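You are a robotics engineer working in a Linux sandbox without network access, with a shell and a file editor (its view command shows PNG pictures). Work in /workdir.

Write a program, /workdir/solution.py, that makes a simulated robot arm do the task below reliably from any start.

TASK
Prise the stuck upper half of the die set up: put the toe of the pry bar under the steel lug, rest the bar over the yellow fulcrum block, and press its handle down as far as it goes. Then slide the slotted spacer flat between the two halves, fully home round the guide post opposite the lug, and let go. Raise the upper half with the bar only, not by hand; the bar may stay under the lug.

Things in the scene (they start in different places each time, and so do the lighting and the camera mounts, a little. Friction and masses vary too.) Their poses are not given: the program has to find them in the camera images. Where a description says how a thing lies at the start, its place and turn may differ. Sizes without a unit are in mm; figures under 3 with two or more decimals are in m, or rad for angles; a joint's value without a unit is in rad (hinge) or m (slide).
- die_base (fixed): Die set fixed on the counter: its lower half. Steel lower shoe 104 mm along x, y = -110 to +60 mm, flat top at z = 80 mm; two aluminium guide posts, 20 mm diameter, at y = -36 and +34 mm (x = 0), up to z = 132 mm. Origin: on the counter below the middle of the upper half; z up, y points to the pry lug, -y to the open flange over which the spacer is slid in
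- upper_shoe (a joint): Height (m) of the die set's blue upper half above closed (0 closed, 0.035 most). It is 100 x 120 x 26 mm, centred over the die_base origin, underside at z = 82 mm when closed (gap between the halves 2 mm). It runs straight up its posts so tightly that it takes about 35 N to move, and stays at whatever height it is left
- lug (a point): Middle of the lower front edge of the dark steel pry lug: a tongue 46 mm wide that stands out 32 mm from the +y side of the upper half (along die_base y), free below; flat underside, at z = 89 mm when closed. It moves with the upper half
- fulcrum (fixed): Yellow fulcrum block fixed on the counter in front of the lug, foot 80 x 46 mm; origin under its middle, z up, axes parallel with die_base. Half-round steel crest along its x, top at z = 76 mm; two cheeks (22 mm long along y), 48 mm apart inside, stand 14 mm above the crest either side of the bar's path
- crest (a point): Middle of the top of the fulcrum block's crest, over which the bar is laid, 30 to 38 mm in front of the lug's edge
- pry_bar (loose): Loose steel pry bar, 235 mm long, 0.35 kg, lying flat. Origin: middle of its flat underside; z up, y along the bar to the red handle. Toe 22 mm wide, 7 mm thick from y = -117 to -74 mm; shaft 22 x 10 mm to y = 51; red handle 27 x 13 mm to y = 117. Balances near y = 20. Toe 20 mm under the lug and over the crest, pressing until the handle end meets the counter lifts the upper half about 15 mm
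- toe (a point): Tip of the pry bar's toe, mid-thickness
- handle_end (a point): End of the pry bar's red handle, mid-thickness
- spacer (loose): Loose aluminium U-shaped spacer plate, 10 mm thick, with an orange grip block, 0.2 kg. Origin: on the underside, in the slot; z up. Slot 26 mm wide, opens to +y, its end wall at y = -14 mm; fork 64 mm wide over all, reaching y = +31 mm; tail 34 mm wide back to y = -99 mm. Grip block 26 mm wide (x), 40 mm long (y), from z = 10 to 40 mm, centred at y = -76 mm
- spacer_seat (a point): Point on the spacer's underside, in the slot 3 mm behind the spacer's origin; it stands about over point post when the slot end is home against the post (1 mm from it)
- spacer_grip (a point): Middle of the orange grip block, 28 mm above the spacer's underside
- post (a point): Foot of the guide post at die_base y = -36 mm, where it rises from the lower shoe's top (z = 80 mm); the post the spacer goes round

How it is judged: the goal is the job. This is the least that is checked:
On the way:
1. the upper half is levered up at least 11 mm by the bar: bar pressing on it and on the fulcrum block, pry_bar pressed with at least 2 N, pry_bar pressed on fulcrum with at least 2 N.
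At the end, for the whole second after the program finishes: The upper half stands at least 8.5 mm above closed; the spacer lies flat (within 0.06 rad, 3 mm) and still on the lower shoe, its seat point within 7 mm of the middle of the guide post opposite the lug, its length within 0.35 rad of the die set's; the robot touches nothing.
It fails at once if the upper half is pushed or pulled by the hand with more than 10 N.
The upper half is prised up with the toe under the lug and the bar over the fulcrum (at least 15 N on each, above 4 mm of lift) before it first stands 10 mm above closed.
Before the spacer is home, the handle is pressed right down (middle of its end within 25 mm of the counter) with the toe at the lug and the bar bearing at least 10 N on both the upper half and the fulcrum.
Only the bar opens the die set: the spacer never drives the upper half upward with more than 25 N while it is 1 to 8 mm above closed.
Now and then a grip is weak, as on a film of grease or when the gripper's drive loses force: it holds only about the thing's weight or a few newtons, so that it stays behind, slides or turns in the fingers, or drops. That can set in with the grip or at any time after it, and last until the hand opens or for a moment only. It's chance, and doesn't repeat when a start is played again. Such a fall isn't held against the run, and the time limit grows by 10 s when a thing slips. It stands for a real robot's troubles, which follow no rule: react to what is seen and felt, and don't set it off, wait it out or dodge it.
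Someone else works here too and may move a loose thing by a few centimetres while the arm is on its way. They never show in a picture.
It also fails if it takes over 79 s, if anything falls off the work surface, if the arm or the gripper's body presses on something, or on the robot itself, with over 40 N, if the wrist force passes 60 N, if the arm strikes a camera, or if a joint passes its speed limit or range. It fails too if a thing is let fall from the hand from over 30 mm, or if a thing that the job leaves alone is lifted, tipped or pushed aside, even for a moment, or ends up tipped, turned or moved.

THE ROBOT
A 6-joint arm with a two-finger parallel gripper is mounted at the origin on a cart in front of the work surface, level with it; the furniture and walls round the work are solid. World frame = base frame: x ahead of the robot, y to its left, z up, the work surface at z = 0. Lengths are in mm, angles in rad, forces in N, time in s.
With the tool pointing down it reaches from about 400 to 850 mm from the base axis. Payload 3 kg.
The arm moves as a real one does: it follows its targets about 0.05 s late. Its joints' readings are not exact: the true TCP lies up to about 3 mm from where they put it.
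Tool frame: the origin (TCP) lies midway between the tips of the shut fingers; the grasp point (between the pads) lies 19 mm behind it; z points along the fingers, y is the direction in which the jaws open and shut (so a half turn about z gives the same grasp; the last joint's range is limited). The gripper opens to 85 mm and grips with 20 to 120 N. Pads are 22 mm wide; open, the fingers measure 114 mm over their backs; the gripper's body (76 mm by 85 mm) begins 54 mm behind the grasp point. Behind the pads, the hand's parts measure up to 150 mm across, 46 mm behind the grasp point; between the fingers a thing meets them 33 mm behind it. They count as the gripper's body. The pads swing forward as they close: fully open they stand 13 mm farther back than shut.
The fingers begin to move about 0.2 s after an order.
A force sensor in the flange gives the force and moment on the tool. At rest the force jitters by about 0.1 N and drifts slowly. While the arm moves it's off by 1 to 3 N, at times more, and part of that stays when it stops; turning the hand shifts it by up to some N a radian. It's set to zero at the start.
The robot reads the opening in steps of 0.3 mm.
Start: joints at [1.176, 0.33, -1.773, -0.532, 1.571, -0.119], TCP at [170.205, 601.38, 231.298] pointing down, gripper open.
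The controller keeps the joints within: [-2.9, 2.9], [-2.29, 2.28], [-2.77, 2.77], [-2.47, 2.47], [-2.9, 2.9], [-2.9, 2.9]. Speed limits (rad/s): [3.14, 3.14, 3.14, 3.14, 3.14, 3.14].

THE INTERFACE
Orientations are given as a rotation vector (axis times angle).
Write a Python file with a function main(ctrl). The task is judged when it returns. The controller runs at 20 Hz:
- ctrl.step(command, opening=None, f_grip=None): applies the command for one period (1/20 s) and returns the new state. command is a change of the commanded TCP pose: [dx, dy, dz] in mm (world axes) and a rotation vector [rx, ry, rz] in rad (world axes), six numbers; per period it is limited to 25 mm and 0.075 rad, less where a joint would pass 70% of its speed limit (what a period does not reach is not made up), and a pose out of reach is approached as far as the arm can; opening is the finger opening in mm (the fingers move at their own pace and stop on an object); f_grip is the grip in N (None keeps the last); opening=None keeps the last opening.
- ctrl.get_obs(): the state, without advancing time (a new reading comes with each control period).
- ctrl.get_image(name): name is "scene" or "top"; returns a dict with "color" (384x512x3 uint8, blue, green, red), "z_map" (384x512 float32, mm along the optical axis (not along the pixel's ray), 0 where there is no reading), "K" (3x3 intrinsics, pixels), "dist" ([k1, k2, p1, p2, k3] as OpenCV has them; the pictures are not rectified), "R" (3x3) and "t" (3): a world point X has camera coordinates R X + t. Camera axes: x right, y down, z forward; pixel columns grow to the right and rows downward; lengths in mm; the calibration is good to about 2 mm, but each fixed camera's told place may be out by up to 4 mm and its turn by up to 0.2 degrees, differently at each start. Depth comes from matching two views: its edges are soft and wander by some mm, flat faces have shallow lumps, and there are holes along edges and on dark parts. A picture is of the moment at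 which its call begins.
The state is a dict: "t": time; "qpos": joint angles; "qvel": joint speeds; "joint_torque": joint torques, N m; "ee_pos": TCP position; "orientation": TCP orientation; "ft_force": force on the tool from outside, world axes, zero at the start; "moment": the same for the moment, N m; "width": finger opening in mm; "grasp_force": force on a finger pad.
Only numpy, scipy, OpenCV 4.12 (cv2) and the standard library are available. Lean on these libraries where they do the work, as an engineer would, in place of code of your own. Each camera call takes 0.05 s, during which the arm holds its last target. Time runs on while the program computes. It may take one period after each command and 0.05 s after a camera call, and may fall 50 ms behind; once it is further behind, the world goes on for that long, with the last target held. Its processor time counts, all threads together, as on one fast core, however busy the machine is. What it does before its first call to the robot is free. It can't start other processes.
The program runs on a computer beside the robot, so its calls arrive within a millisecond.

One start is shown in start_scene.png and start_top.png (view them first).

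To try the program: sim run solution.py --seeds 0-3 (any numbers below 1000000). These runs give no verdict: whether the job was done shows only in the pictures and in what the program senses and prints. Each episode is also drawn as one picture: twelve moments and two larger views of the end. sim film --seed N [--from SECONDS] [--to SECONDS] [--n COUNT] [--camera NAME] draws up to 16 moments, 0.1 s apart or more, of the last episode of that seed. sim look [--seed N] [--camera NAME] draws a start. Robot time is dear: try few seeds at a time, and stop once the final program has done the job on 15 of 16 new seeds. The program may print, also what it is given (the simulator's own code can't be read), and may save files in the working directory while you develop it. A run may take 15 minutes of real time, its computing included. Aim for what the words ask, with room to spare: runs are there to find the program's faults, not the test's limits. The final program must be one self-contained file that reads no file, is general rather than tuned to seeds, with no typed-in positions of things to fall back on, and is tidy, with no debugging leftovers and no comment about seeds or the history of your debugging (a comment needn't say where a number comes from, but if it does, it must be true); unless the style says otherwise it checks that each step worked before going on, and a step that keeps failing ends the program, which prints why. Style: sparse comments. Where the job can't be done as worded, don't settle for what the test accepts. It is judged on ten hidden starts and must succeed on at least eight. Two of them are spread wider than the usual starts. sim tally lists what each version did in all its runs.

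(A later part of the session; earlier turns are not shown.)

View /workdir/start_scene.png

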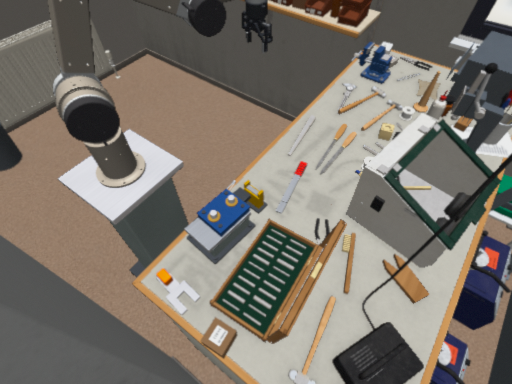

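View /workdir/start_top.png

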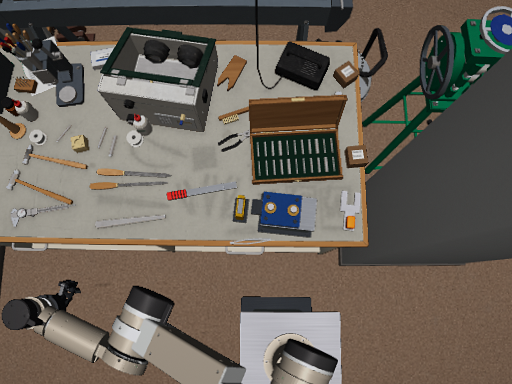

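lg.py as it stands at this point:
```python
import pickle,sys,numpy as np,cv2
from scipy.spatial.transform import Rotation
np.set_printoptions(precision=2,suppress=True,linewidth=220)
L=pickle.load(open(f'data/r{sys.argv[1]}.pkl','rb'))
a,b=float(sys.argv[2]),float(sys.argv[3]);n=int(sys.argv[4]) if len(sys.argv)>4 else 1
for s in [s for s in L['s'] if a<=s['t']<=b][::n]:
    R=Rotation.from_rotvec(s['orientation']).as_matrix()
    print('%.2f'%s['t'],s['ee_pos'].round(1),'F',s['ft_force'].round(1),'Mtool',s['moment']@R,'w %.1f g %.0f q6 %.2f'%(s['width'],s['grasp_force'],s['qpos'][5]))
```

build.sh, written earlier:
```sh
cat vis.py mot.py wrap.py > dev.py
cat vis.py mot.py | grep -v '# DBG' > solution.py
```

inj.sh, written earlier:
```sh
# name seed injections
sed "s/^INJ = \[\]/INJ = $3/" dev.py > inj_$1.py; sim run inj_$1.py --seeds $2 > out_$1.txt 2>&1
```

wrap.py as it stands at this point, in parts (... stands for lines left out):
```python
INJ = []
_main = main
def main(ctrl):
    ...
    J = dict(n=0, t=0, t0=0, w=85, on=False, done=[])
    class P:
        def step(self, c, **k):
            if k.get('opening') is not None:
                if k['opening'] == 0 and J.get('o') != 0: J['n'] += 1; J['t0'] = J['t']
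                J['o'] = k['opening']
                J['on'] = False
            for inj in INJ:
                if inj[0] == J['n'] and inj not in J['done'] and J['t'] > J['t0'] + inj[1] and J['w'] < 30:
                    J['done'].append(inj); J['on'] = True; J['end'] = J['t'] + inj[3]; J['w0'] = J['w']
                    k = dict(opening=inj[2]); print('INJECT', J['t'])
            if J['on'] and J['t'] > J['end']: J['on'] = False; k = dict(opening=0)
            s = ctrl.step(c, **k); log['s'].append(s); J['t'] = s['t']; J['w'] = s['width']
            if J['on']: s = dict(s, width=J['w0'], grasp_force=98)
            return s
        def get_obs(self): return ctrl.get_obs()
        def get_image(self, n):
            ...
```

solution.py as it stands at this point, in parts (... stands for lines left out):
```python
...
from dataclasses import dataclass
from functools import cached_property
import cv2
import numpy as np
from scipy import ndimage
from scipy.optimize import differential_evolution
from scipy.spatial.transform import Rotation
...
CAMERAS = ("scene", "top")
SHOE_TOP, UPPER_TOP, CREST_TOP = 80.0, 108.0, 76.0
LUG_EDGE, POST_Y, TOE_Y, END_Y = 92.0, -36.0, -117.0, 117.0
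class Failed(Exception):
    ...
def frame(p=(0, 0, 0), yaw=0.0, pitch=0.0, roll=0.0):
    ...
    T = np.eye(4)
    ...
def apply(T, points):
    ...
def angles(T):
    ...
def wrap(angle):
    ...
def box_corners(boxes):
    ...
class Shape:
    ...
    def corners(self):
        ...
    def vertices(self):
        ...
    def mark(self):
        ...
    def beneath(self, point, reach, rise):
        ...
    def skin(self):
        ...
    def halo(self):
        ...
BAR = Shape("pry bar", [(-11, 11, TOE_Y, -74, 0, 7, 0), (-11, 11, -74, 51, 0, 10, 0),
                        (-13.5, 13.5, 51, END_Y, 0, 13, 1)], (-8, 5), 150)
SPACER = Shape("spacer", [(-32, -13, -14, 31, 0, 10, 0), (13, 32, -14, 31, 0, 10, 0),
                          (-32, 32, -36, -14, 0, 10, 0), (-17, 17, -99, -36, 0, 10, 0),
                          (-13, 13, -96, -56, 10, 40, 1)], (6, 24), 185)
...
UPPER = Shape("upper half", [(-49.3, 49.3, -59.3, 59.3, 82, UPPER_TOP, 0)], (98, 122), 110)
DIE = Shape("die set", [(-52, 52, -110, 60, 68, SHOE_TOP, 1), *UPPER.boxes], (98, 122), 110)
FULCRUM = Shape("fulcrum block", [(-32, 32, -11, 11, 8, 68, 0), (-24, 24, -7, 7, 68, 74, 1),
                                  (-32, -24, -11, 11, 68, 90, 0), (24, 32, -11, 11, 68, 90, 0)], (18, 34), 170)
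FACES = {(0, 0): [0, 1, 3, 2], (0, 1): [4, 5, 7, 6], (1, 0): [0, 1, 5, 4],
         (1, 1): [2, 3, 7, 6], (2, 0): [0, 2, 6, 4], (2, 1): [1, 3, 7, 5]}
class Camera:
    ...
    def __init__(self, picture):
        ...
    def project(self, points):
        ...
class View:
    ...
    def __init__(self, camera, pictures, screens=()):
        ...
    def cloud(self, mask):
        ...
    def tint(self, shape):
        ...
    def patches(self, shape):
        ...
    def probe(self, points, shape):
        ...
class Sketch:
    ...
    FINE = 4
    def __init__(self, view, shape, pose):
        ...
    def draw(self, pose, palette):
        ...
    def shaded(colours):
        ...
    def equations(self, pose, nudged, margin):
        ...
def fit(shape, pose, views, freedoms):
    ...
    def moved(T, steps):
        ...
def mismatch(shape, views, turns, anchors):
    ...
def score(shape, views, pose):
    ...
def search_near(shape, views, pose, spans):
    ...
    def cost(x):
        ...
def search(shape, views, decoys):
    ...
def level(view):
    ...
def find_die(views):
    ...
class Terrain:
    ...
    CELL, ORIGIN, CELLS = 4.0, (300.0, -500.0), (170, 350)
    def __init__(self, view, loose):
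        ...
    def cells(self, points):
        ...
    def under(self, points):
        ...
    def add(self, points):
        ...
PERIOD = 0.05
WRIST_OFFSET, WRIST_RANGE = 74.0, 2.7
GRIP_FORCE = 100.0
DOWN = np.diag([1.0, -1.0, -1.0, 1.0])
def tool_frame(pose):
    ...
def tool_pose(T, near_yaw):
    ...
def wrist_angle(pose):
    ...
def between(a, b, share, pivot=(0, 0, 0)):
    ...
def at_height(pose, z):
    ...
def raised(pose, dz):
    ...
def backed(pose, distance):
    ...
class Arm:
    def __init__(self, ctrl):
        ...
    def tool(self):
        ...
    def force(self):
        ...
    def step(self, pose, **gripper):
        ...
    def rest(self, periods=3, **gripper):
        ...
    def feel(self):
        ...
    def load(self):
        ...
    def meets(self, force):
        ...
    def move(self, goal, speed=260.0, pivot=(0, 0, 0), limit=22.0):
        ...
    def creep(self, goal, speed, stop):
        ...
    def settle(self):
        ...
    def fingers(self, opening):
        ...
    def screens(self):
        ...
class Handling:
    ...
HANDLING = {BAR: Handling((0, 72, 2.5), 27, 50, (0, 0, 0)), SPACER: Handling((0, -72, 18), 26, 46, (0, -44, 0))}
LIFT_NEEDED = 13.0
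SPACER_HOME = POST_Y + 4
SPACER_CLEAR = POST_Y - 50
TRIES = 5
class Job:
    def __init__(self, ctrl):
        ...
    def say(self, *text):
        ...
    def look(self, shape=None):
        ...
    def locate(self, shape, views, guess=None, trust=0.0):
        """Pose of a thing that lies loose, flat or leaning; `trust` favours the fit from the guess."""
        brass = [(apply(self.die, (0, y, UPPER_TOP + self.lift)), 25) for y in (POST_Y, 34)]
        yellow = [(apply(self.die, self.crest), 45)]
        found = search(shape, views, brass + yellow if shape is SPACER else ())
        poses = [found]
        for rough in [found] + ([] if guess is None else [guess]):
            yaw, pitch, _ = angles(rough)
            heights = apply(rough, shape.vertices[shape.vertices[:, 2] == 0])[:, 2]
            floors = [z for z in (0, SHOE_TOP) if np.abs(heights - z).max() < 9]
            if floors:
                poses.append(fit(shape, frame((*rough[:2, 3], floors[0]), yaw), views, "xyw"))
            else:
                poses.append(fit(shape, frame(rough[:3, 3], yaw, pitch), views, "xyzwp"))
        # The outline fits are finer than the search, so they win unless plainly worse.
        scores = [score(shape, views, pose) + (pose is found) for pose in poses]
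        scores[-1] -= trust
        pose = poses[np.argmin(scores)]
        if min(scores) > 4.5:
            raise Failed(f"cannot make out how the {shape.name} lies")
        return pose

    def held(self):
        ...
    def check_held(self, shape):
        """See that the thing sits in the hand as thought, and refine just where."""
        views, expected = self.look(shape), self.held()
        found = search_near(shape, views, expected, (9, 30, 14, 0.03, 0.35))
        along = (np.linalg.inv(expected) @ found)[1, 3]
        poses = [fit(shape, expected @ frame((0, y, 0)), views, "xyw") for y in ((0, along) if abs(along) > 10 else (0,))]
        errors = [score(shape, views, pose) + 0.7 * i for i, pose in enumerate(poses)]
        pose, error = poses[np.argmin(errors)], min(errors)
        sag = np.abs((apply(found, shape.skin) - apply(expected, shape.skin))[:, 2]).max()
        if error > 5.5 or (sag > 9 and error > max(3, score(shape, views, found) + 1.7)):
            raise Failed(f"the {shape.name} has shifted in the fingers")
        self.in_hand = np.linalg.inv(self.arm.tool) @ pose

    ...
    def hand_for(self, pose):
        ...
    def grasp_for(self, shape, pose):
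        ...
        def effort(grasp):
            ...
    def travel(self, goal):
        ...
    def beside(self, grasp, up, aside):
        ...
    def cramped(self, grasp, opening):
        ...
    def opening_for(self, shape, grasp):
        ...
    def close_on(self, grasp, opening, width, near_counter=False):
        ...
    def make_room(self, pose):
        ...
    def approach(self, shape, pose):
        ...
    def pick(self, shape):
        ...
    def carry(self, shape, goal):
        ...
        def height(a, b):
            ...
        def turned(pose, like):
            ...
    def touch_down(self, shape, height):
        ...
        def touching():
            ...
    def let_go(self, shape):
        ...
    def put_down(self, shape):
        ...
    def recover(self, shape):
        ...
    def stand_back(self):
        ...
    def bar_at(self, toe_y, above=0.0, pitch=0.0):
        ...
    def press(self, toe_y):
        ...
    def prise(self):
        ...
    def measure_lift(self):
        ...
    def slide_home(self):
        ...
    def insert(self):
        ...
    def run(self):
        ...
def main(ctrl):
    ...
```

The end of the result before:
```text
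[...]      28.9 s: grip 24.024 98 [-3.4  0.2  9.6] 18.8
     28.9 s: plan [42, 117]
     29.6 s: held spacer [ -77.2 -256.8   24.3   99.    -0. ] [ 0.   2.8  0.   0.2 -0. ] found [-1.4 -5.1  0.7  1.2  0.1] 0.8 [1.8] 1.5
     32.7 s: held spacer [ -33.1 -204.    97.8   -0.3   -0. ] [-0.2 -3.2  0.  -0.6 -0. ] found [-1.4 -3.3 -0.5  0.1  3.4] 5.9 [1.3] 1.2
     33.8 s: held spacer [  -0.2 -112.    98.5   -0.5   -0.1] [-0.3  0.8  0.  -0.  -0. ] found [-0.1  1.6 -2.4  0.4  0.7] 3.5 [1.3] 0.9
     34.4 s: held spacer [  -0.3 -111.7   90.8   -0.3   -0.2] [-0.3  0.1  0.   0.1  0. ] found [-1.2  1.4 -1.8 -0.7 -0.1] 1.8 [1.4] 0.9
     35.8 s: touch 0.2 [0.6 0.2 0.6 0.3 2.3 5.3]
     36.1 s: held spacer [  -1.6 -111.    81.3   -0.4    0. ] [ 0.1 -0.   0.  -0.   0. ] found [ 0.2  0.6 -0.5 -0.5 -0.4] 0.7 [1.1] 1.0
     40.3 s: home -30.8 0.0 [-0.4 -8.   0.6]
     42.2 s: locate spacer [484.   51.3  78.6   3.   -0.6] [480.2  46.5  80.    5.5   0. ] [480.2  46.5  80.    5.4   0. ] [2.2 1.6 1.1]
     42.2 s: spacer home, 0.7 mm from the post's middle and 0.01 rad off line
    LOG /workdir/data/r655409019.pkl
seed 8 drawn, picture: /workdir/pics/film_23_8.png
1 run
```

```bash
cd /workdir; sim film --seed 7 --from 11 --to 22 --n 12; python3 lg.py 632822699 11 21 4; python3 lg.py 655409019 17.3 20.6 3
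```

View /workdir/pics/part_2_7.png

```text
picture: /workdir/pics/part_2_7.png
11.02 [489.  329.3  31.3] F [-2.2 -0.6 -5.7] Mtool [-0.07 -0.17  0.04] w 23.7 g 98 q6 2.12
11.22 [489.9 328.8  57.7] F [-5.7 -3.1 -4.5] Mtool [-0.18 -0.06  0.08] w 23.7 g 99 q6 2.12
11.42 [490.4 329.   83.5] F [-3.7 -2.8 -2.5] Mtool [-0.1   0.05  0.07] w 26.8 g 7 q6 2.12
11.62 [491.4 329.3  92.3] F [-2.8 -2.9 -0.1] Mtool [-0.06  0.05  0.05] w 26.8 g 0 q6 2.12
12.11 [493.3 327.7  94.3] F [-2.8 -1.6 -0.5] Mtool [-0.07  0.04  0.05] w 26.8 g 0 q6 2.12
12.31 [491.9 317.3  93.8] F [-3.3 -1.7 -0.2] Mtool [-0.07  0.03  0.06] w 26.8 g 0 q6 2.11
12.51 [488.9 299.1  92.9] F [-3.7 -1.8  0.1] Mtool [-0.07  0.05  0.04] w 26.8 g 0 q6 2.08
12.71 [485.9 278.1  92.3] F [-3.5 -1.5  0.6] Mtool [-0.05  0.06  0.04] w 26.8 g 0 q6 2.04
12.91 [483.4 259.3  91.8] F [-3.6 -0.6  0.6] Mtool [-0.07  0.05  0.05] w 26.8 g 0 q6 2.01
13.11 [481.9 247.3  91.5] F [-3.8 -2.1  1.2] Mtool [-0.08  0.07  0.06] w 26.8 g 0 q6 1.99
13.31 [481.5 244.5  91.4] F [-2.7 -1.9  0.1] Mtool [-0.05  0.05  0.04] w 26.8 g 0 q6 1.99
13.51 [481.9 244.6  91.8] F [-3.  -2.3  0.4] Mtool [-0.06  0.06  0.05] w 26.8 g 0 q6 1.99
13.71 [482.9 245.   92.4] F [-3.6 -2.2 -0.2] Mtool [-0.08  0.06  0.05] w 26.8 g 0 q6 1.99
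13.91 [482.  244.6  88.2] F [-3.3 -1.8  0.1] Mtool [-0.08  0.05  0.05] w 26.8 g 0 q6 1.99
14.11 [481.7 244.5  85.3] F [-2.5 -2.3 -0.3] Mtool [-0.05  0.05  0.05] w 26.8 g 0 q6 1.99
14.31 [481.6 244.5  83.1] F [-3.7 -2.2  0.7] Mtool [-0.07  0.07  0.06] w 26.8 g 0 q6 1.99
14.51 [481.6 244.5  81. ] F [-3.2 -2.4  0.3] Mtool [-0.07  0.07  0.05] w 26.8 g 0 q6 1.99
14.71 [481.6 244.5  79. ] F [-3.3 -2.8 -0.2] Mtool [-0.06  0.06  0.04] w 26.8 g 0 q6 1.99
14.91 [481.6 244.5  77. ] F [-2.5 -2.9  1. ] Mtool [-0.05  0.07  0.05] w 26.8 g 0 q6 1.99
15.11 [481.6 244.5  75.1] F [-2.7 -2.6  0.7] Mtool [-0.05  0.06  0.04] w 26.8 g 0 q6 1.99
15.31 [481.6 244.5  73.1] F [-2.5 -2.5  0.5] Mtool [-0.05  0.07  0.06] w 26.8 g 0 q6 1.99
15.51 [481.6 244.5  72.6] F [-3.3 -2.9  0.6] Mtool [-0.06  0.07  0.05] w 26.8 g 0 q6 1.99
15.71 [481.4 245.4  72.8] F [-2.8 -2.8 -0. ] Mtool [-0.09  0.11  0.06] w 26.8 g 0 q6 1.99
15.91 [483.8 261.5  77.1] F [-2.5 -2.   1. ] Mtool [-0.04  0.06  0.05] w 26.8 g 0 q6 2.02
16.11 [486.6 284.4  82.4] F [-4.  -1.2  0.1] Mtool [-0.07  0.04  0.05] w 26.8 g 0 q6 2.05
16.31 [489.4 307.   88. ] F [-3.2 -2.7 -0.3] Mtool [-0.08  0.06  0.06] w 26.8 g 0 q6 2.09
16.51 [491.5 323.3  92.1] F [-3.3 -1.7  0.6] Mtool [-0.08  0.05  0.06] w 26.8 g 0 q6 2.11
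16.71 [492.3 329.   93.4] F [-2.7 -2.3 -0.7] Mtool [-0.06  0.04  0.04] w 26.8 g 0 q6 2.12
16.91 [492.3 329.   93.4] F [-2.8 -2.8 -0.4] Mtool [-0.06  0.05  0.05] w 26.8 g 0 q6 2.12
17.11 [491.5 328.6  88.2] F [-3.1 -1.7 -1. ] Mtool [-0.08  0.05  0.06] w 26.8 g 0 q6 2.12
17.31 [493.9 329.8  82.7] F [-2.9 -2.1  1.5] Mtool [-0.06  0.06  0.05] w 26.8 g 0 q6 2.12
17.51 [493.2 329.4  74.3] F [-2.8 -2.1 -0.2] Mtool [-0.06  0.07  0.05] w 26.8 g 0 q6 2.12
17.71 [492.4 329.4  65.9] F [-2.8 -3.  -0.4] Mtool [-0.06  0.05  0.06] w 26.8 g 0 q6 2.12
17.91 [492.2 329.3  58. ] F [-3.5 -0.4  1.1] Mtool [-0.08  0.04  0.05] w 26.8 g 0 q6 2.12
18.11 [492.1 329.2  50.1] F [-3.1 -2.2  0.2] Mtool [-0.05  0.07  0.05] w 26.8 g 0 q6 2.12
18.31 [491.9 329.4  42.2] F [-2.7 -2.6  0.5] Mtool [-0.05  0.06  0.03] w 26.8 g 0 q6 2.12
18.51 [491.6 329.3  34.2] F [-3.  -1.6  0.4] Mtool [-0.07  0.04  0.04] w 26.8 g 0 q6 2.12
18.71 [491.1 329.   26. ] F [-3.1 -2.   0.9] Mtool [-0.05  0.06  0.04] w 26.8 g 0 q6 2.12
18.91 [490.3 328.7  18.9] F [-4.  -2.9  0.6] Mtool [-0.08  0.06  0.07] w 26.8 g 0 q6 2.12
19.11 [489.9 328.7  15.8] F [-2.1 -2.8  0.2] Mtool [-0.05  0.06  0.05] w 26.8 g 0 q6 2.12
19.31 [491.6 328.6  13.6] F [-2.8 -1.8  0.2] Mtool [-0.06  0.05  0.04] w 26.8 g 0 q6 2.12
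19.51 [491.9 328.9  10.8] F [-6.8 -1.9  2.4] Mtool [-0.8   0.17  0.02] w 26.8 g 2 q6 2.12
19.71 [492.  329.    7.9] F [-9.1 -2.2  4.9] Mtool [-1.25  0.14 -0.01] w 26.8 g 3 q6 2.12
19.91 [491.9 328.9   5. ] F [-9.2 -1.9  4.7] Mtool [-1.28  0.09  0.  ] w 26.8 g 3 q6 2.12
20.11 [491.9 328.9   4.8] F [-3.2 -1.8  0.5] Mtool [-0.08  0.05  0.04] w 32.8 g 0 q6 2.12
20.31 [491.9 328.9   4.8] F [-2.9 -1.7  0.4] Mtool [-0.06  0.04  0.05] w 49.9 g 0 q6 2.12
20.51 [491.9 328.9   4.8] F [-3.  -1.7  0.5] Mtool [-0.06  0.04  0.05] w 49.9 g 0 q6 2.12
20.71 [494.5 330.2  22.9] F [-3.9 -2.6 -1. ] Mtool [-0.08  0.06  0.05] w 49.9 g 0 q6 2.12
20.91 [494.8 330.3  40.6] F [-3.3 -1.3  0.2] Mtool [-0.09  0.04  0.05] w 49.9 g 0 q6 2.12
17.32 [458.1 327.   26.2] F [-1.2 -3.2 21.4] Mtool [ 0.68 -2.04  0.39] w 23.7 g 101 q6 -0.99
17.48 [458.2 326.6  25. ] F [-2.3 -4.  21.8] Mtool [ 0.89 -2.19  0.43] w 23.7 g 101 q6 -0.99
17.62 [458.2 326.1  23.9] F [-2.6 -3.3 21.7] Mtool [ 0.89 -2.2   0.43] w 23.7 g 101 q6 -0.99
17.77 [458.2 325.8  22.9] F [ 0.9  1.4 15.4] Mtool [ 0.01 -0.82  0.15] w 26.8 g 10 q6 -0.98
17.93 [457.6 325.8  21.1] F [3.8 3.2 9.8] Mtool [-0.41  0.08  0.08] w 26.8 g 7 q6 -0.98
18.07 [457.6 325.4  20.1] F [3.8 4.8 9.5] Mtool [-0.39  0.14  0.1 ] w 26.8 g 7 q6 -0.98
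18.23 [457.7 325.   19. ] F [ 3.9  4.5 10. ] Mtool [-0.4   0.12  0.1 ] w 26.8 g 7 q6 -0.97
18.38 [457.7 324.6  18. ] F [ 4.   5.1 10.7] Mtool [-0.41  0.09  0.1 ] w 26.8 g 7 q6 -0.97
18.52 [457.7 324.1  16.9] F [ 3.1  5.1 11. ] Mtool [-0.41  0.13  0.1 ] w 26.8 g 8 q6 -0.96
18.68 [457.8 323.6  15.9] F [ 3.7  5.  10.4] Mtool [-0.42  0.17  0.11] w 26.8 g 8 q6 -0.96
18.82 [457.9 323.1  14.8] F [ 2.9  6.  11.2] Mtool [-0.39  0.14  0.13] w 26.8 g 8 q6 -0.96
18.98 [457.9 322.6  13.8] F [ 2.7  5.8 11.4] Mtool [-0.39  0.15  0.12] w 26.8 g 8 q6 -0.95
19.12 [458.  322.   12.8] F [ 2.8  5.6 11.8] Mtool [-0.39  0.15  0.12] w 26.8 g 8 q6 -0.95
19.27 [458.1 321.4  11.7] F [ 3.   6.4 11.7] Mtool [-0.36  0.14  0.13] w 26.8 g 9 q6 -0.94
19.43 [458.1 320.9  10.7] F [ 2.6  6.5 12.8] Mtool [-0.34  0.11  0.12] w 26.8 g 9 q6 -0.94
19.57 [458.2 320.3   9.7] F [ 3.4  7.  11.9] Mtool [-0.34  0.12  0.13] w 26.8 g 9 q6 -0.93
19.73 [458.3 319.7   8.7] F [ 2.5  7.2 12.8] Mtool [-0.32  0.1   0.14] w 26.8 g 9 q6 -0.93
19.88 [458.3 319.1   7.7] F [ 2.1  7.1 12.4] Mtool [-0.32  0.1   0.15] w 26.8 g 10 q6 -0.93
20.02 [458.4 318.5   6.7] F [ 2.3  6.9 12.6] Mtool [-0.31  0.09  0.15] w 26.8 g 10 q6 -0.92
20.18 [458.5 317.9   5.7] F [ 2.4  7.  13.1] Mtool [-0.29  0.08  0.14] w 26.8 g 10 q6 -0.92
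20.32 [458.7 317.5   4.9] F [-2.3  6.5 23.1] Mtool [ 0.74 -0.7   0.12] w 26.8 g 15 q6 -0.91
20.48 [458.7 317.5   4.9] F [-2.7  6.9 23.5] Mtool [ 0.71 -0.69  0.11] w 26.8 g 16 q6 -0.91
```

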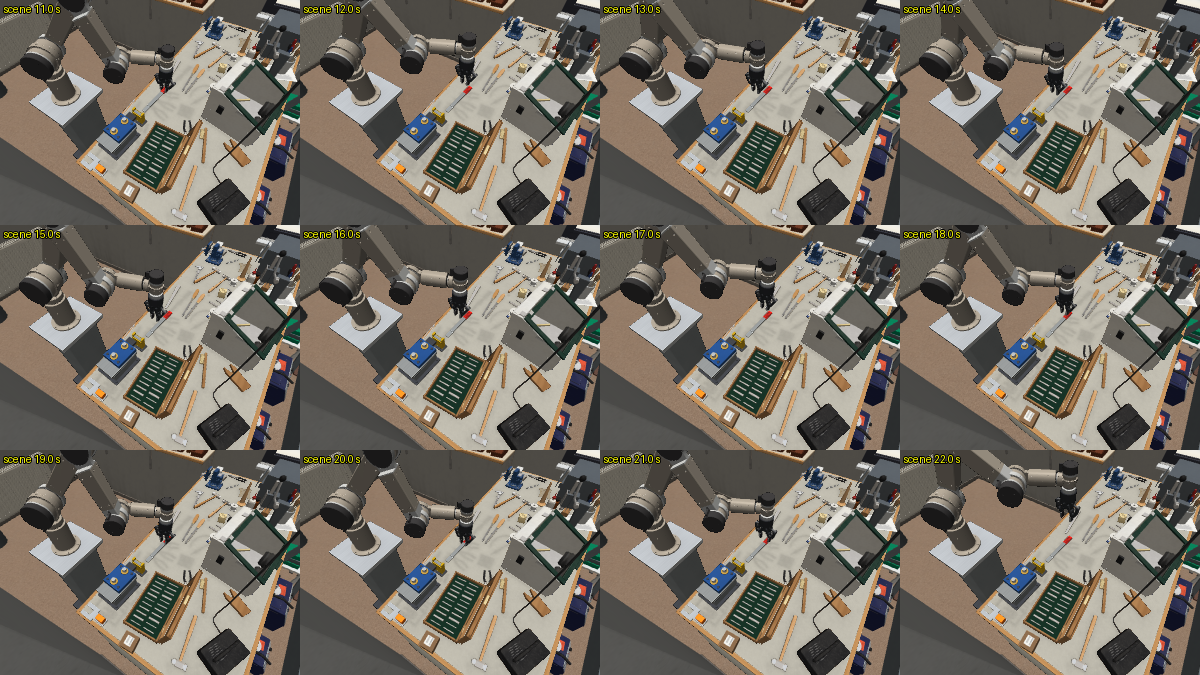

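```bash
cd /workdir; python3 - <<'E'
def rep(a,b):
    global s
    assert s.count(a)==1,(s.count(a),a)
    s=s.replace(a,b)
s=open('mot.py').read()
rep("if error > 5.5 or (sag > 9 and","""behind = np.concatenate([view.probe(apply(pose, shape.skin), shape)[0] for view in views])
        missing = (behind > 14).sum() / (np.isfinite(behind).sum() + 5)
        self.say("   missing", round(missing, 2), np.isfinite(behind).sum())  # DBG
        if missing > 0.4 or (sag > 9 and""")
rep("if min(scores) > 4.5:","if min(scores) > 3.8:")
open('mot.py','w').write(s)
s=open('wrap.py').read()
rep("J['t'] > J['t0'] + inj[1] and","J['t'] > J['t0'] + .6 and eval(inj[1], dict(z=log['s'][-1]['ee_pos'][2], y=log['s'][-1]['ee_pos'][1], F=log['s'][-1]['ft_force'][2], t=J['t'] - J['t0'])) and")
rep("if J['on'] and J['t'] > J['end']:","if J['on'] and (J['t'] > J['end'] or max(x['grasp_force'] for x in log['s'][-int(inj[4]):]) < .01):")
s=s.replace("int(inj[4])","J['m']").replace("J['w0'] = J['w']","J['w0'] = J['w']; J['m'] = inj[4]")
open('wrap.py','w').write(s)
E
sh build.sh
sh inj.sh a 9 "[(1,'F>10 and 40<z<58',27.15,99,8),(3,'z>112',26.02,99,5)]" &
sh inj.sh b 10 "[(1,'z>80 and t>6.2',27.0,99,4),(3,'t>6.8 and z<103',26.05,99,4)]" &
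sh inj.sh c 2 "[(3,'z>70',25.97,0.5,5)]" &
wait; cut -c1-180 out_a.txt out_b.txt out_c.txt
```

```text
seed 9: stopped at 18.82 s: the arm or the gripper's body pressed on something with over 40 N (gripper body on pry_bar_c2) (18.82 s, 0.41 s of it while the program computed)
  peaks (forces smoothed over 0.04 s; joint_speed as a share of its limit): {'wrist_N': 19.38, 'joint_speed': 0.49}; upsets: ['pry_bar was moved 22 mm at 2.4 s']
  printed:
      0.0 s: locate pry bar [577.4 333.5   0.7  36.   -0.5] [577.  336.8   0.   37.2   0. ] [2.  1.3]
      0.0 s: locate spacer [ 478.6 -161.9   -0.8  -76.7    0.2] [ 479.8 -163.     0.   -78.4    0. ] [1.8 1. ]
      3.0 s: locate pry bar [558.1 323.6   0.6  36.2  -0.1] [557.6 326.4   0.   37.2   0. ] [578.3 339.2  -0.   35.4   0. ] [2.  1.3 7.1]
      3.0 s: the pry bar is not where it was
      3.9 s: locate pry bar [558.5 322.1   0.3  38.   -0.5] [557.6 326.4   0.   37.2   0. ] [557.6 326.4   0.   37.2   0. ] [2.1 1.3 1.3]
      6.5 s: counter -2.1 -3.4
      7.3 s: grip 23.712 98 [-0.7 -2.1  0.4] 4.9
      7.3 s: plan [27]
      7.9 s: held pry bar [ 42.6 300.8  23.5  40.1   0. ] [ 1.8 -1.8  0.  -1.   0. ] found [-3.3  2.5 -1.5 -0.8  1.1] 3.5 [1.4] 0.8
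      7.9 s:    missing 0.0 55
      9.8 s: held pry bar [ -0.6 288.4  87.8  -0.3  -0. ] [-2.7  0.1 -0.   0.8 -0. ] found [-2.7  1.5 -2.   0.4  0.2] 2.4 [1.4] 0.9
      9.8 s:    missing 0.0 52
     12.4 s: touch 0.5 [0.7 1.3 0.9 1.8 2.4 2.5]
     12.7 s: held pry bar [ -0.4 219.9  76.9   0.    0. ] [ 0.5  1.1  0.   0.  -0. ] found [ 0.2  4.2 -1.4 -0.5  0.3] 2.0 [1.4] 1.0
     12.7 s:    missing 0.0 49
    INJECT 15.2083
     18.7 s: try 1 with the pry bar failed: the grip gave way
    LOG /workdir/data/r298174268.pkl
seed 9 drawn, picture: /workdir/pics/film_25_9.png
1 run
seed 10: ran (70.49 s, 0.69 s of it while the program computed)
  peaks (forces smoothed over 0.04 s; joint_speed as a share of its limit): {'wrist_N': 32.97, 'joint_speed': 0.42}
  printed:
      0.0 s: locate pry bar [649.5 274.9   1.5   5.8   0. ] [649.8 277.5  -0.    6.3   0. ] [2.  1.2]
      0.0 s: locate spacer [ 465.3 -155.3   -1.1  -52.7    0.2] [ 463.9 -157.8    0.   -52.8    0. ] [1.9 1.3]
      3.5 s: locate pry bar [649.8 279.4   0.8   7.9  -0.1] [649.7 278.    0.    6.4   0. ] [649.7 278.    0.    6.3   0. ] [2.1 1.4 1.4]
      6.0 s: counter -1.9 -3.4
      6.8 s: grip 23.712 99 [2.2 1.3 2.4] 5.1
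      6.8 s: plan [28]
      6.9 s: try 1 with the pry bar failed: the grip gave way
     10.0 s: locate pry bar [647.7 277.4   0.8   5.7   0. ] [650.  277.9  -0.    6.4   0. ] [2.1 1.4]
     10.9 s: locate pry bar [649.  277.    1.2   6.1   0.3] [650.  277.8   0.    6.5   0. ] [650.1 277.7   0.    6.5   0. ] [2.  1.4 1.4]
     13.4 s: counter -1.9 -3.4
     14.2 s: grip 23.712 99 [1.8 0.9 0.7] 5.1
     14.2 s: plan [28]
     14.8 s: held pry bar [114.  269.   23.5  12.1  -0. ] [ 0.9  0.   0.  -0.4  0. ] found [-2.7  6.7 -0.9 -1.5  2.1] 4.9 [1.7] 0.9
     14.8 s:    missing 0.0 55
     16.8 s: held pry bar [  0.5 283.   87.9  -0.1  -0.1] [ 0.2 -1.8 -0.   0.3 -0. ] found [  0.3   6.7 -10.5   0.4   6.7] 23.5 [4.3] 1.0
     16.8 s:    missing 0.5 47
     16.8 s: try 2 with the pry bar failed: the pry bar has shifted in the fingers
     22.8 s: locate pry bar [539.1 304.    0.3  -6.8   0.2] [538.2 304.5   0.   -6.6   0. ] [2.1 1.4]
     23.8 s: locate pry bar [538.  307.    0.   -6.7  -0.3] [538.2 304.7   0.   -6.5   0. ] [538.2 304.7   0.   -6.5   0. ] [2.1 1.3 1.3]
     26.2 s: counter -2.0 -3.4
     26.9 s: grip 23.712 99 [0.8 1.  1.4] 4.9
     26.9 s: plan [27]
     27.6 s: held pry bar [ -1.1 285.1  23.6  -0.   -0.1] [ 0.4  0.9  0.   0.4 -0. ] found [ 1.3  5.3 -1.6 -0.5  0.8] 3.2 [1.8] 0.9
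     27.6 s:    missing 0.0 48
     28.8 s: held pry bar [ -0.  285.7  88.2   0.2   0. ] [-0.2 -0.5 -0.  -0.2  0. ] found [ 1.8  4.  -1.2 -1.4  2.4] 5.9 [2.1] 1.1
     28.8 s:    missing 0.0 51
     29.8 s: try 3 with the pry bar failed: the hand met something on its way
    INJECT 33.2
     35.8 s: locate pry bar [541.1 302.    0.4  -6.5  -0.3] [538.4 303.4   0.   -6.6   0. ] [2.2 1.5]
     36.7 s: locate pry bar [538.8 303.8   0.1  -8.1  -0.4] [538.3 304.    0.   -6.5   0. ] [538.3 303.5   0.   -6.5   0. ] [2.1 1.4 1.4]
     39.1 s: counter -2.0 -3.4
     39.9 s: grip 23.712 99 [ 0.8 -0.6  1. ] 4.9
     39.9 s: plan [27]
     40.5 s: held pry bar [ -1.1 284.7  23.6  -0.1  -0.1] [ 0.2  1.   0.   0.4 -0. ] found [ 1.6 -0.7 -1.7  0.9  1.3] 4.2 [1.7] 1.0
     40.5 s:    missing 0.0 49
     41.7 s: held pry bar [  0.3 284.9  88.2   0.2   0.1] [-0.  -1.3  0.  -0.2  0. ] found [-1.4 -0.5 -0.8  1.   1.8] 4.3 [1.6] 0.9
     41.7 s:    missing 0.0 51
     44.2 s: touch 0.7 [0.  0.8 1.3 1.5 2.4 2.5]
     44.5 s: held pry bar [  0.5 219.7  76.8  -0.4   0. ] [ 0.4  1.   0.  -0.3  0. ] found [-2.3  4.8 -1.   0.6 -0.9] 2.8 [1.2] 1.0
     44.5 s:    missing 0.0 50
     49.2 s: press 0.474 0.436 [ 0. -0. -1.  0.  1.  1.  1.  3. 15. 15. 15. 15. 15. 15. 16. 16. 17. 16. 16. 16. 16. 15. 15. 16. 16. 16. 16. 15. 15. 15. 15. 16. 16. 25.]
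     50.9 s: lift 16.1 16.0
     50.9 s: handle down, upper half up 16 mm
     54.1 s: locate spacer [ 466.9 -158.3   -1.4  -53.5   -0.2] [ 463.7 -157.9    0.   -52.8    0. ] [ 463.7 -157.9    0.   -52.8    0. ] [1.8 1.1 1.1]
     56.6 s: grip 24.024 97 [-6.   2.4 12.2] 18.9
     56.6 s: plan [51, 119]
     57.3 s: held spacer [ -26.4 -181.9   24.   -47.8    0. ] [-2.8 -0.1  0.  -1.  -0. ] found [-0.7 -3.6 -1.5 -1.5 -0.5] 1.7 [1.7] 1.1
     57.3 s:    missing 0.0 45
     59.5 s: held spacer [ -57.9 -166.7   99.    -1.4    0.1] [ 4.   2.5  0.  -0.4  0. ] found [ 4.4  2.7 -1.3 -0.8  5.2] 9.7 [1.7] 1.2
     59.5 s:    missing 0.0 43
     60.5 s: held spacer [   1.3 -109.7  101.2   -1.6   -0. ] [-0.2 -0.4 -0.  -0.4  0. ] found [-0.1 -3.3 -2.5  1.   2.4] 6.3 [1.7] 1.1
     60.5 s:    missing 0.0 39
     61.1 s: held spacer [   1.9 -109.2   90.1   -1.3    0.1] [-0.4  0.5 -0.   0.4 -0. ] found [-0.2  0.1 -1.6 -0.2  0.1] 1.8 [1.4] 1.0
     61.1 s:    missing 0.0 40
     62.5 s: touch 0.2 [-0.2  0.1 -0.3 -0.4  1.5  4.7]
     62.9 s: held spacer [  -0.  -108.2   81.2   -1.3    0.2] [ 0.3  0.   0.  -0.1  0. ] found [-0.6 -3.5 -1.6  0.5  4.8] 9.3 [1.7] 1.1
     62.9 s:    missing 0.02 40
     67.0 s: home -31.4 0.0 [-0.8 -8.2  1.4]
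     68.8 s: locate spacer [508.5  -8.2  81.7  -7.8   2.4] [503.5 -10.8  80.   -4.    0. ] [503.3 -10.9  80.   -4.    0. ] [2.1 1.4 0.9]
     68.8 s: spacer home, 1.2 mm from the post's middle and 0.04 rad off line
    LOG /workdir/data/r834942082.pkl
seed 10 drawn, picture: /workdir/pics/film_26_10.png
1 run
seed 2: ran (60.94 s, 0.79 s of it while the program computed)
  peaks (forces smoothed over 0.04 s; joint_speed as a share of its limit): {'wrist_N': 32.56, 'joint_speed': 0.45}; upsets: ['pry_bar was moved 19 mm at 2.2 s']
  printed:
      0.0 s: locate pry bar [ 542.9  319.6    0.6 -107.8    0.1] [ 543.2  323.4    0.  -108.5    0. ] [2.1 1.4]
      0.0 s: locate spacer [ 410.  -211.2   -1.4   86.2   -0.1] [ 410.7 -211.3    0.    85.9    0. ] [1.7 1. ]
      3.5 s: locate pry bar [ 559.3  312.1    0.4 -109.5   -0.4] [ 559.4  314.9    0.  -108.5    0. ] [ 558.9  315.     0.  -108.5    0. ] [2.1 1.3 1.4]
      3.5 s: the pry bar is not where it was
      4.7 s: locate pry bar [ 558.4  311.1    0.6 -109.4   -0.3] [ 560.1  314.7    0.  -108.6    0. ] [ 559.6  314.9    0.  -108.6    0. ] [2.1 1.5 1.6]
      7.5 s: counter -1.9 -4.0
      8.2 s: grip 23.712 98 [-1.1 -1.8  3.2] 6.4
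      8.2 s: plan [28]
      8.9 s: held pry bar [ 54.7 364.8  23.3 -99.1  -0.2] [-3.7 -2.5  0.   2.6  0. ] found [-1.8  0.  -0.6 -0.5  1.2] 3.0 [1.7] 1.1
      8.9 s:    missing 0.02 39
     11.9 s: held pry bar [ -2.6 295.6  88.9   2.5   0.1] [ 2.5  7.4 -0.  -0.2 -0. ] found [ 5.1  7.9 -2.  -0.3  1. ] 3.9 [1.7] 1.0
     11.9 s:    missing 0.0 47
     14.9 s: touch 2.1 [1.8 1.4 1.5 1.4 1.8 2.1]
     15.2 s: held pry bar [ -0.2 220.   78.3  -0.3  -0. ] [ 0.4  0.3  0.  -0.4 -0. ] found [ 1.6  1.8 -2.4  0.3  0.3] 2.9 [1.8] 1.0
     15.2 s:    missing 0.0 45
     19.9 s: press 0.483 0.449 [ 0.  1.  1.  1.  2. -0.  1.  7. 18. 17. 18. 19. 18. 19. 18. 19. 19. 20. 19. 20. 18. 19. 19. 20. 19. 19. 19. 20. 19. 19. 19. 20. 20. 24.]
     21.6 s: lift 16.2 17.8
     21.6 s: handle down, upper half up 17 mm
     24.5 s: locate spacer [ 409.1 -212.8   -0.7   84.8    0.4] [ 410.7 -211.3    0.    85.1    0. ] [ 410.8 -211.4    0.    85.7    0. ] [2.1 1.4 1.4]
     24.5 s: shifting the spacer 16 mm from the die set
     28.9 s: grip 37.752 98 [-11.6   6.9  24.9] 21.9
     32.5 s: locate spacer [ 409.4 -228.8    0.4   86.8    0.1] [ 410.3 -227.1    0.    85.2    0. ] [ 410.4 -226.9    0.    84.9    0. ] [1.9 1.1 1.1]
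     35.1 s: grip 24.024 96 [-13.3   4.2  17.7] 20.1
     35.1 s: plan [121]
     35.7 s: held spacer [ -26.3 -190.1   24.    91.3   -0. ] [ 4.3  0.8 -0.  -0.5 -0. ] found [  5.   -8.9 -20.   -1.1 -12.3] 25.6 [2.1] 1.7
     35.7 s:    missing 0.0 3
    INJECT 36.3333
     36.9 s: try 1 with the spacer failed: the grip gave way
     43.0 s: locate spacer [ 409.1 -224.8   -0.5   88.4   -0.1] [ 410.7 -224.4    0.    88.4    0. ] [1.8 1. ]
     43.9 s: locate spacer [ 408.4 -224.5    1.1   89.1    0.9] [ 410.4 -224.3    0.    88.4    0. ] [ 410.5 -224.2    0.    88.3    0. ] [2.  1.1 1.1]
     46.4 s: grip 24.024 96 [-10.9   3.9  17.2] 20.1
     46.4 s: plan [96, 126]
     47.1 s: held spacer [ -27.4 -186.3   24.    94.4   -0. ] [ 5.5  1.1 -0.  -0.8 -0. ] found [  6.1 -12.8 -23.2  -1.1 -13.9] 29.4 [2.1 2.9] 1.8
     47.1 s:    missing 0.0 2
     48.1 s: held spacer [ -29.3 -188.1   77.3   98.3    0.2] [-4.  -0.2  0.   3.8  0. ] found [10.5 -2.9  3.5 -1.6  3.9] 5.2 [2.3] 1.6
     48.1 s:    missing 0.0 2
     51.0 s: held spacer [  -0.7 -103.6  107.8    1.7    0.1] [-3.2  4.1  0.  -1.6 -0. ] found [-6.7  2.1 -2.6 -1.2  2. ] 5.8 [1.6] 1.1
     51.0 s:    missing 0.04 43
     51.6 s: held spacer [  -1.4 -106.    92.6    1.6   -0.1] [-0.3  0.1  0.   0.1  0. ] found [-3.2  3.  -2.3 -0.2  1.1] 4.1 [1.6] 1.0
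     51.6 s:    missing 0.02 44
     53.2 s: touch 0.3 [-0.4  0.4 -0.6 -0.4  0.9  3.9]
     53.5 s: held spacer [  -3.6 -105.1   82.3    1.8    0. ] [ 0.1 -0.   0.   0.2 -0. ] found [ 0.6  1.7 -2.   0.7 -0.3] 2.2 [1.4] 0.9
     53.5 s:    missing 0.0 43
     57.4 s: home -33.2 0.0 [-1.7 -7.6  1.7]
     59.3 s: locate spacer [450.2 -72.1  79.   -5.2   1.2] [454.9 -70.   80.   -6.1   0. ] [455.3 -69.9  80.   -6.3   0. ] [2.  1.5 1. ]
     59.3 s: spacer home, 0.0 mm from the post's middle and 0.01 rad off line
    LOG /workdir/data/r117967927.pkl
seed 2 drawn, picture: /workdir/pics/film_24_2.png
1 run
```

```bash
cd /workdir; python3 lg.py 834942082 6.6 7.6 2; echo; python3 lg.py 834942082 15 21.5 4; echo; python3 lg.py 834942082 28.8 31 2; python3 lg.py 117967927 36.2 41.5 4; sim film --seed 10 --from 28.9 --to 30.4 --n 4
```

View /workdir/pics/part_3_10.png

```text
6.63 [643.1 350.6   5.1] F [-0.3 -1.1 -1.3] Mtool [ 0.09 -0.    0.2 ] w 23.7 g 100 q6 -1.28
6.73 [643.1 350.6   5.1] F [ 0.1 -0.4 -0.2] Mtool [-0.13  0.15  0.12] w 23.7 g 99 q6 -1.28
6.83 [642.8 350.5   5.1] F [ 1.   0.2 -1. ] Mtool [-0.28  0.14  0.02] w 23.7 g 99 q6 -1.28
6.93 [641.9 350.1   6.3] F [-1.  -1.1 -1.1] Mtool [0.19 0.01 0.03] w 26.5 g 14 q6 -1.28
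7.03 [642.  350.2   6.8] F [ 0.4 -0.4 -1.6] Mtool [-0.17  0.1   0.04] w 26.5 g 13 q6 -1.28
7.13 [642.  350.2   6.9] F [-0.1 -0.6 -0.5] Mtool [-0.03  0.06  0.05] w 25.9 g 27 q6 -1.28
7.23 [642.  350.2   6.9] F [-0.2 -0.7 -0.5] Mtool [-0.02  0.06  0.04] w 25.9 g 27 q6 -1.28
7.33 [642.  350.2   6.9] F [-0.  -0.7 -0.6] Mtool [-0.03  0.05  0.05] w 25.9 g 27 q6 -1.28
7.43 [642.  350.2   6.9] F [-0.1 -0.8 -0.6] Mtool [-0.04  0.05  0.04] w 25.9 g 27 q6 -1.28
7.53 [642.2 350.2   7.1] F [-3.7 -2.8 23.6] Mtool [ 0.56 -0.24  0.12] w 23.7 g 98 q6 -1.28

15.10 [642.  349.6  28.5] F [ 1.   0.8 -3.6] Mtool [-0.15  0.3  -0.04] w 23.7 g 98 q6 -1.29
15.30 [628.5 352.5  26. ] F [-0.1 -1.  -5. ] Mtool [-0.09  0.24  0.01] w 23.7 g 98 q6 -1.25
15.50 [600.5 361.3  26.4] F [ 0.3  0.5 -3.6] Mtool [-0.04  0.23 -0.01] w 23.7 g 98 q6 -1.16
15.70 [569.  370.6  26.5] F [-0.8 -1.3 -3.2] Mtool [0.06 0.26 0.01] w 23.7 g 98 q6 -1.05
15.90 [548.9 376.7  26.8] F [-1.4 -1.3 -2.8] Mtool [0.08 0.03 0.04] w 23.7 g 96 q6 -0.98
16.10 [548.2 378.2  32.6] F [ 0.5 -1.1 -4.8] Mtool [0.  0.3 0. ] w 23.4 g 99 q6 -0.98
16.30 [548.5 378.4  55.8] F [-0.4 -0.1 -5.1] Mtool [0.   0.26 0.03] w 23.4 g 99 q6 -0.97
16.50 [546.7 377.4  81.6] F [ 0.4 -0.4 -4.2] Mtool [0.03 0.26 0.01] w 23.4 g 99 q6 -0.97
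16.70 [545.8 377.   92.3] F [-0.7  0.6 -3.4] Mtool [-0.01  0.23  0.01] w 23.4 g 99 q6 -0.97
17.10 [547.3 378.1  94. ] F [-0.8 -0.7 -3.5] Mtool [-0.02  0.24  0.04] w 23.4 g 99 q6 -0.97
17.30 [547.4 378.2  94.1] F [-1.  -0.5 -4.1] Mtool [-0.01  0.25  0.04] w 23.4 g 99 q6 -0.97
17.50 [547.5 378.2  94.2] F [-1.  -0.7 -4.5] Mtool [-0.02  0.25  0.04] w 23.4 g 99 q6 -0.97
17.70 [547.7 378.3  90.2] F [-1.1 -0.6 -3.8] Mtool [-0.03  0.25  0.03] w 23.4 g 99 q6 -0.97
17.90 [549.  379.   82.2] F [-0.5 -0.7 -3.7] Mtool [-0.03  0.23  0.03] w 23.4 g 99 q6 -0.97
18.10 [548.7 378.8  73.3] F [-0.9 -0.1 -4.3] Mtool [-0.    0.23  0.01] w 23.4 g 99 q6 -0.97
18.30 [547.9 378.4  64.4] F [-0.3 -0.2 -3.8] Mtool [-0.02  0.23  0.01] w 23.4 g 99 q6 -0.97
18.50 [547.6 378.2  56.2] F [-0.7 -1.2 -4.4] Mtool [-0.02  0.24  0.04] w 23.4 g 99 q6 -0.97
18.70 [547.5 378.2  48.3] F [-0.3 -0.8 -4.4] Mtool [-0.02  0.25  0.05] w 23.4 g 99 q6 -0.97
18.90 [547.3 378.1  40.2] F [-1.7 -0.  -3.7] Mtool [-0.04  0.22  0.04] w 23.4 g 99 q6 -0.97
19.10 [546.9 377.9  32. ] F [-0.5 -0.1 -4.2] Mtool [-0.    0.25  0.01] w 23.4 g 99 q6 -0.97
19.30 [546.2 377.5  23.6] F [-0.4  1.  -1.9] Mtool [-0.07  0.1  -0.03] w 23.4 g 99 q6 -0.97
19.50 [545.7 377.2  17.8] F [ 0.3  0.6 -0.9] Mtool [-0.07  0.06 -0.03] w 23.4 g 99 q6 -0.97
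19.70 [546.8 377.3  15.6] F [-1.4 -1.2 -0.8] Mtool [ 0.17 -0.54  0.21] w 23.4 g 99 q6 -0.97
19.90 [547.4 377.6  13.1] F [-2.2 -1.4 -0.3] Mtool [ 0.25 -0.65  0.3 ] w 23.4 g 99 q6 -0.97
20.10 [547.6 377.7  10.3] F [-2.   0.1  0.2] Mtool [ 0.3  -0.56  0.32] w 23.4 g 99 q6 -0.97
20.30 [548.  377.9   7.7] F [-10.7  -5.1  16.9] Mtool [ 1.83 -1.85  0.37] w 23.4 g 101 q6 -0.97
20.50 [548.4 378.1   7.7] F [-9.8 -7.  17.6] Mtool [ 1.67 -2.17  0.42] w 23.4 g 101 q6 -0.97
20.70 [548.1 377.9   7. ] F [-1.2 -0.6  0.7] Mtool [-0.05 -0.01  0.05] w 49.6 g 0 q6 -0.97
20.90 [548.1 377.9   7. ] F [-1.4 -0.6  0.7] Mtool [-0.04 -0.    0.06] w 49.9 g 0 q6 -0.97
21.10 [548.9 378.3  17.3] F [-0.4 -0.9  0.4] Mtool [0.02 0.02 0.03] w 49.9 g 0 q6 -0.97
21.30 [549.5 378.6  39.4] F [-0.2  0.2 -0.3] Mtool [0.03 0.03 0.01] w 49.9 g 0 q6 -0.97
21.50 [547.9 377.8  47.1] F [-0.2 -0.4 -2.6] Mtool [0.01 0.02 0.04] w 49.9 g 0 q6 -0.97

29.00 [547.4 378.3  93.5] F [-0.8  0.4 -5.5] Mtool [0.03 0.49 0.04] w 22.8 g 98 q6 -0.97
29.10 [547.6 378.4  94.3] F [-0.8 -0.6 -5.7] Mtool [0.07 0.26 0.05] w 22.8 g 99 q6 -0.98
29.20 [546.5 373.8  94.3] F [-0.8 -0.5 -4.5] Mtool [0.03 0.29 0.04] w 22.8 g 99 q6 -0.98
29.30 [545.8 364.7  93.7] F [-0.4 -0.1 -4.2] Mtool [-0.    0.25  0.01] w 22.8 g 99 q6 -0.99
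29.40 [544.9 353.6  93.1] F [-0.2 -0.6 -3.8] Mtool [-0.03  0.23  0.03] w 22.8 g 99 q6 -1.01
29.50 [544.  342.   92.6] F [ 1.2  0.7 -3.7] Mtool [-0.01  0.2  -0.01] w 22.8 g 99 q6 -1.02
29.60 [543.1 340.   95.9] F [ 3.7 24.7  5.2] Mtool [-0.21  5.23  0.09] w 22.8 g 99 q6 -1.03
29.70 [545.5 340.6  96.7] F [-0.9 -1.2 -4.9] Mtool [-0.14  0.08 -0.03] w 22.5 g 98 q6 -1.03
29.80 [547.5 349.4  96.6] F [-1.2 -0.8 -3.7] Mtool [-0.02  0.21  0.04] w 22.5 g 99 q6 -1.01
29.90 [547.2 355.8  95.5] F [-0.7 -0.1 -4.2] Mtool [0.04 0.31 0.05] w 22.5 g 99 q6 -1.00
30.00 [546.8 356.3  94.3] F [-0.6 -1.  -3.6] Mtool [-0.01  0.22  0.03] w 22.5 g 99 q6 -1.00
30.10 [546.9 358.5  93.7] F [-0.1 -2.3 -4.5] Mtool [-0.07  0.06  0.  ] w 22.5 g 99 q6 -1.00
30.20 [547.5 367.5  93.7] F [ 0.5 -0.5 -4.7] Mtool [-0.    0.22  0.02] w 22.5 g 99 q6 -0.99
30.30 [547.8 376.6  93.7] F [ 0.3  1.  -4.2] Mtool [0.01 0.4  0.  ] w 22.5 g 99 q6 -0.98
30.40 [547.7 378.3  93.6] F [-0.9 -0.5 -4.2] Mtool [-0.02  0.21  0.04] w 22.5 g 99 q6 -0.98
30.50 [547.7 378.3  93.6] F [-0.7 -0.7 -3.6] Mtool [-0.02  0.22  0.04] w 22.5 g 99 q6 -0.98
30.60 [547.7 378.3  93.6] F [-0.5 -0.5 -4. ] Mtool [-0.02  0.23  0.04] w 22.5 g 99 q6 -0.98
30.70 [547.  377.9  90.8] F [-0.2  0.5 -2.9] Mtool [-0.04  0.2   0.01] w 22.5 g 99 q6 -0.98
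30.80 [547.3 377.7  86.7] F [-0.1 -1.  -3.1] Mtool [-0.03  0.24  0.02] w 22.5 g 99 q6 -0.98
30.90 [548.4 378.3  83.9] F [-0.8 -0.4 -3.6] Mtool [-0.05  0.22  0.02] w 22.5 g 99 q6 -0.98
31.00 [549.1 378.7  80.7] F [-1.1  0.3 -2.8] Mtool [-0.06  0.18  0.02] w 22.5 g 99 q6 -0.98
36.23 [ 481.9 -231.9   59.9] F [-1.  -0.6 -2.7] Mtool [0.01 0.07 0.01] w 24.0 g 97 q6 -0.50
36.43 [ 478.8 -229.8   84.9] F [-3.2 -1.2 -3.8] Mtool [ 0.07 -0.03  0.04] w 24.0 g 97 q6 -0.50
36.63 [ 478.6 -229.7  109.8] F [-1.3 -1.5 -2. ] Mtool [0.01 0.07 0.02] w 25.9 g 18 q6 -0.50
36.83 [ 480.2 -230.8  121.2] F [-1.  -0.9 -2.4] Mtool [0.01 0.07 0.02] w 25.9 g 18 q6 -0.50
37.03 [ 481.5 -231.6  122.4] F [-1.5 -1.  -1.9] Mtool [0.01 0.07 0.03] w 25.9 g 18 q6 -0.50
37.23 [ 482.  -231.9  122.9] F [-1.4 -0.3 -2.4] Mtool [0.   0.06 0.02] w 24.0 g 98 q6 -0.50
37.43 [ 482.2 -232.1  123.1] F [-1.6  0.1 -2.3] Mtool [-0.    0.06  0.02] w 24.0 g 98 q6 -0.50
37.63 [ 483.7 -233.1  119.8] F [-1.3 -1.2 -0.8] Mtool [-0.    0.05  0.02] w 24.0 g 98 q6 -0.50
37.83 [ 483.8 -233.2  110.8] F [-0.7 -1.3 -1.3] Mtool [0.   0.05 0.02] w 24.0 g 98 q6 -0.50
38.03 [ 482.8 -232.5  101.3] F [-1.2 -1.3 -1.8] Mtool [0.01 0.06 0.02] w 24.0 g 98 q6 -0.50
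38.23 [ 482.4 -232.2   92.9] F [-1.2 -1.7 -1.1] Mtool [0.   0.06 0.01] w 24.0 g 98 q6 -0.50
38.43 [ 482.3 -232.1   84.9] F [-1.2 -1.6 -1.5] Mtool [0.   0.06 0.02] w 24.0 g 98 q6 -0.50
38.63 [ 482.2 -232.1   76.9] F [-0.9 -0.1 -1.9] Mtool [0.01 0.06 0.02] w 24.0 g 98 q6 -0.50
38.83 [ 482.2 -232.1   69. ] F [-1.5 -0.9 -2.2] Mtool [-0.    0.06  0.02] w 24.0 g 98 q6 -0.50
39.03 [ 482.2 -232.1   61. ] F [-1.7 -1.1 -1.6] Mtool [0.01 0.06 0.02] w 24.0 g 98 q6 -0.50
39.23 [ 482.2 -232.1   53.1] F [-1.2 -1.4 -1.5] Mtool [-0.    0.06  0.02] w 24.0 g 98 q6 -0.50
39.43 [ 482.3 -231.8   45.2] F [-1.  -0.3 -2. ] Mtool [0.03 0.07 0.02] w 24.0 g 98 q6 -0.50
39.63 [ 482.1 -231.4   37.3] F [-1.1 -1.  -2.2] Mtool [0.   0.08 0.01] w 24.0 g 98 q6 -0.50
39.83 [ 481.9 -231.3   34.1] F [-1.5 -0.1 -2.1] Mtool [-0.    0.07  0.03] w 24.0 g 98 q6 -0.50
40.03 [ 481.7 -231.1   30.9] F [-2.1 -1.6 -1.9] Mtool [0.   0.07 0.03] w 24.0 g 98 q6 -0.50
40.23 [ 481.4 -230.9   27.6] F [-1.3 -1.5 -1.4] Mtool [0.   0.07 0.01] w 24.0 g 98 q6 -0.50
40.43 [ 481.1 -230.7   24.4] F [-1.  -0.6 -1.7] Mtool [0.01 0.07 0.01] w 24.0 g 98 q6 -0.50
40.63 [ 481.8 -231.2   21.8] F [-2.1 -0.7 -1.7] Mtool [-0.01  0.08  0.04] w 24.0 g 98 q6 -0.50
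40.83 [ 482.2 -231.5   21.3] F [-1.9 -0.6 -2.1] Mtool [0.   0.06 0.03] w 24.0 g 98 q6 -0.50
41.03 [ 482.4 -231.6   21.5] F [-1.8 -0.4 -0.4] Mtool [0.   0.01 0.02] w 45.9 g 0 q6 -0.50
41.23 [ 482.4 -231.6   21.5] F [-1.9 -0.4 -0.3] Mtool [0.   0.01 0.02] w 45.9 g 0 q6 -0.50
41.43 [ 483.5 -232.4   33.2] F [-1.6 -0.8 -1. ] Mtool [0.02 0.01 0.03] w 45.9 g 0 q6 -0.50
picture: /workdir/pics/part_3_10.png
```

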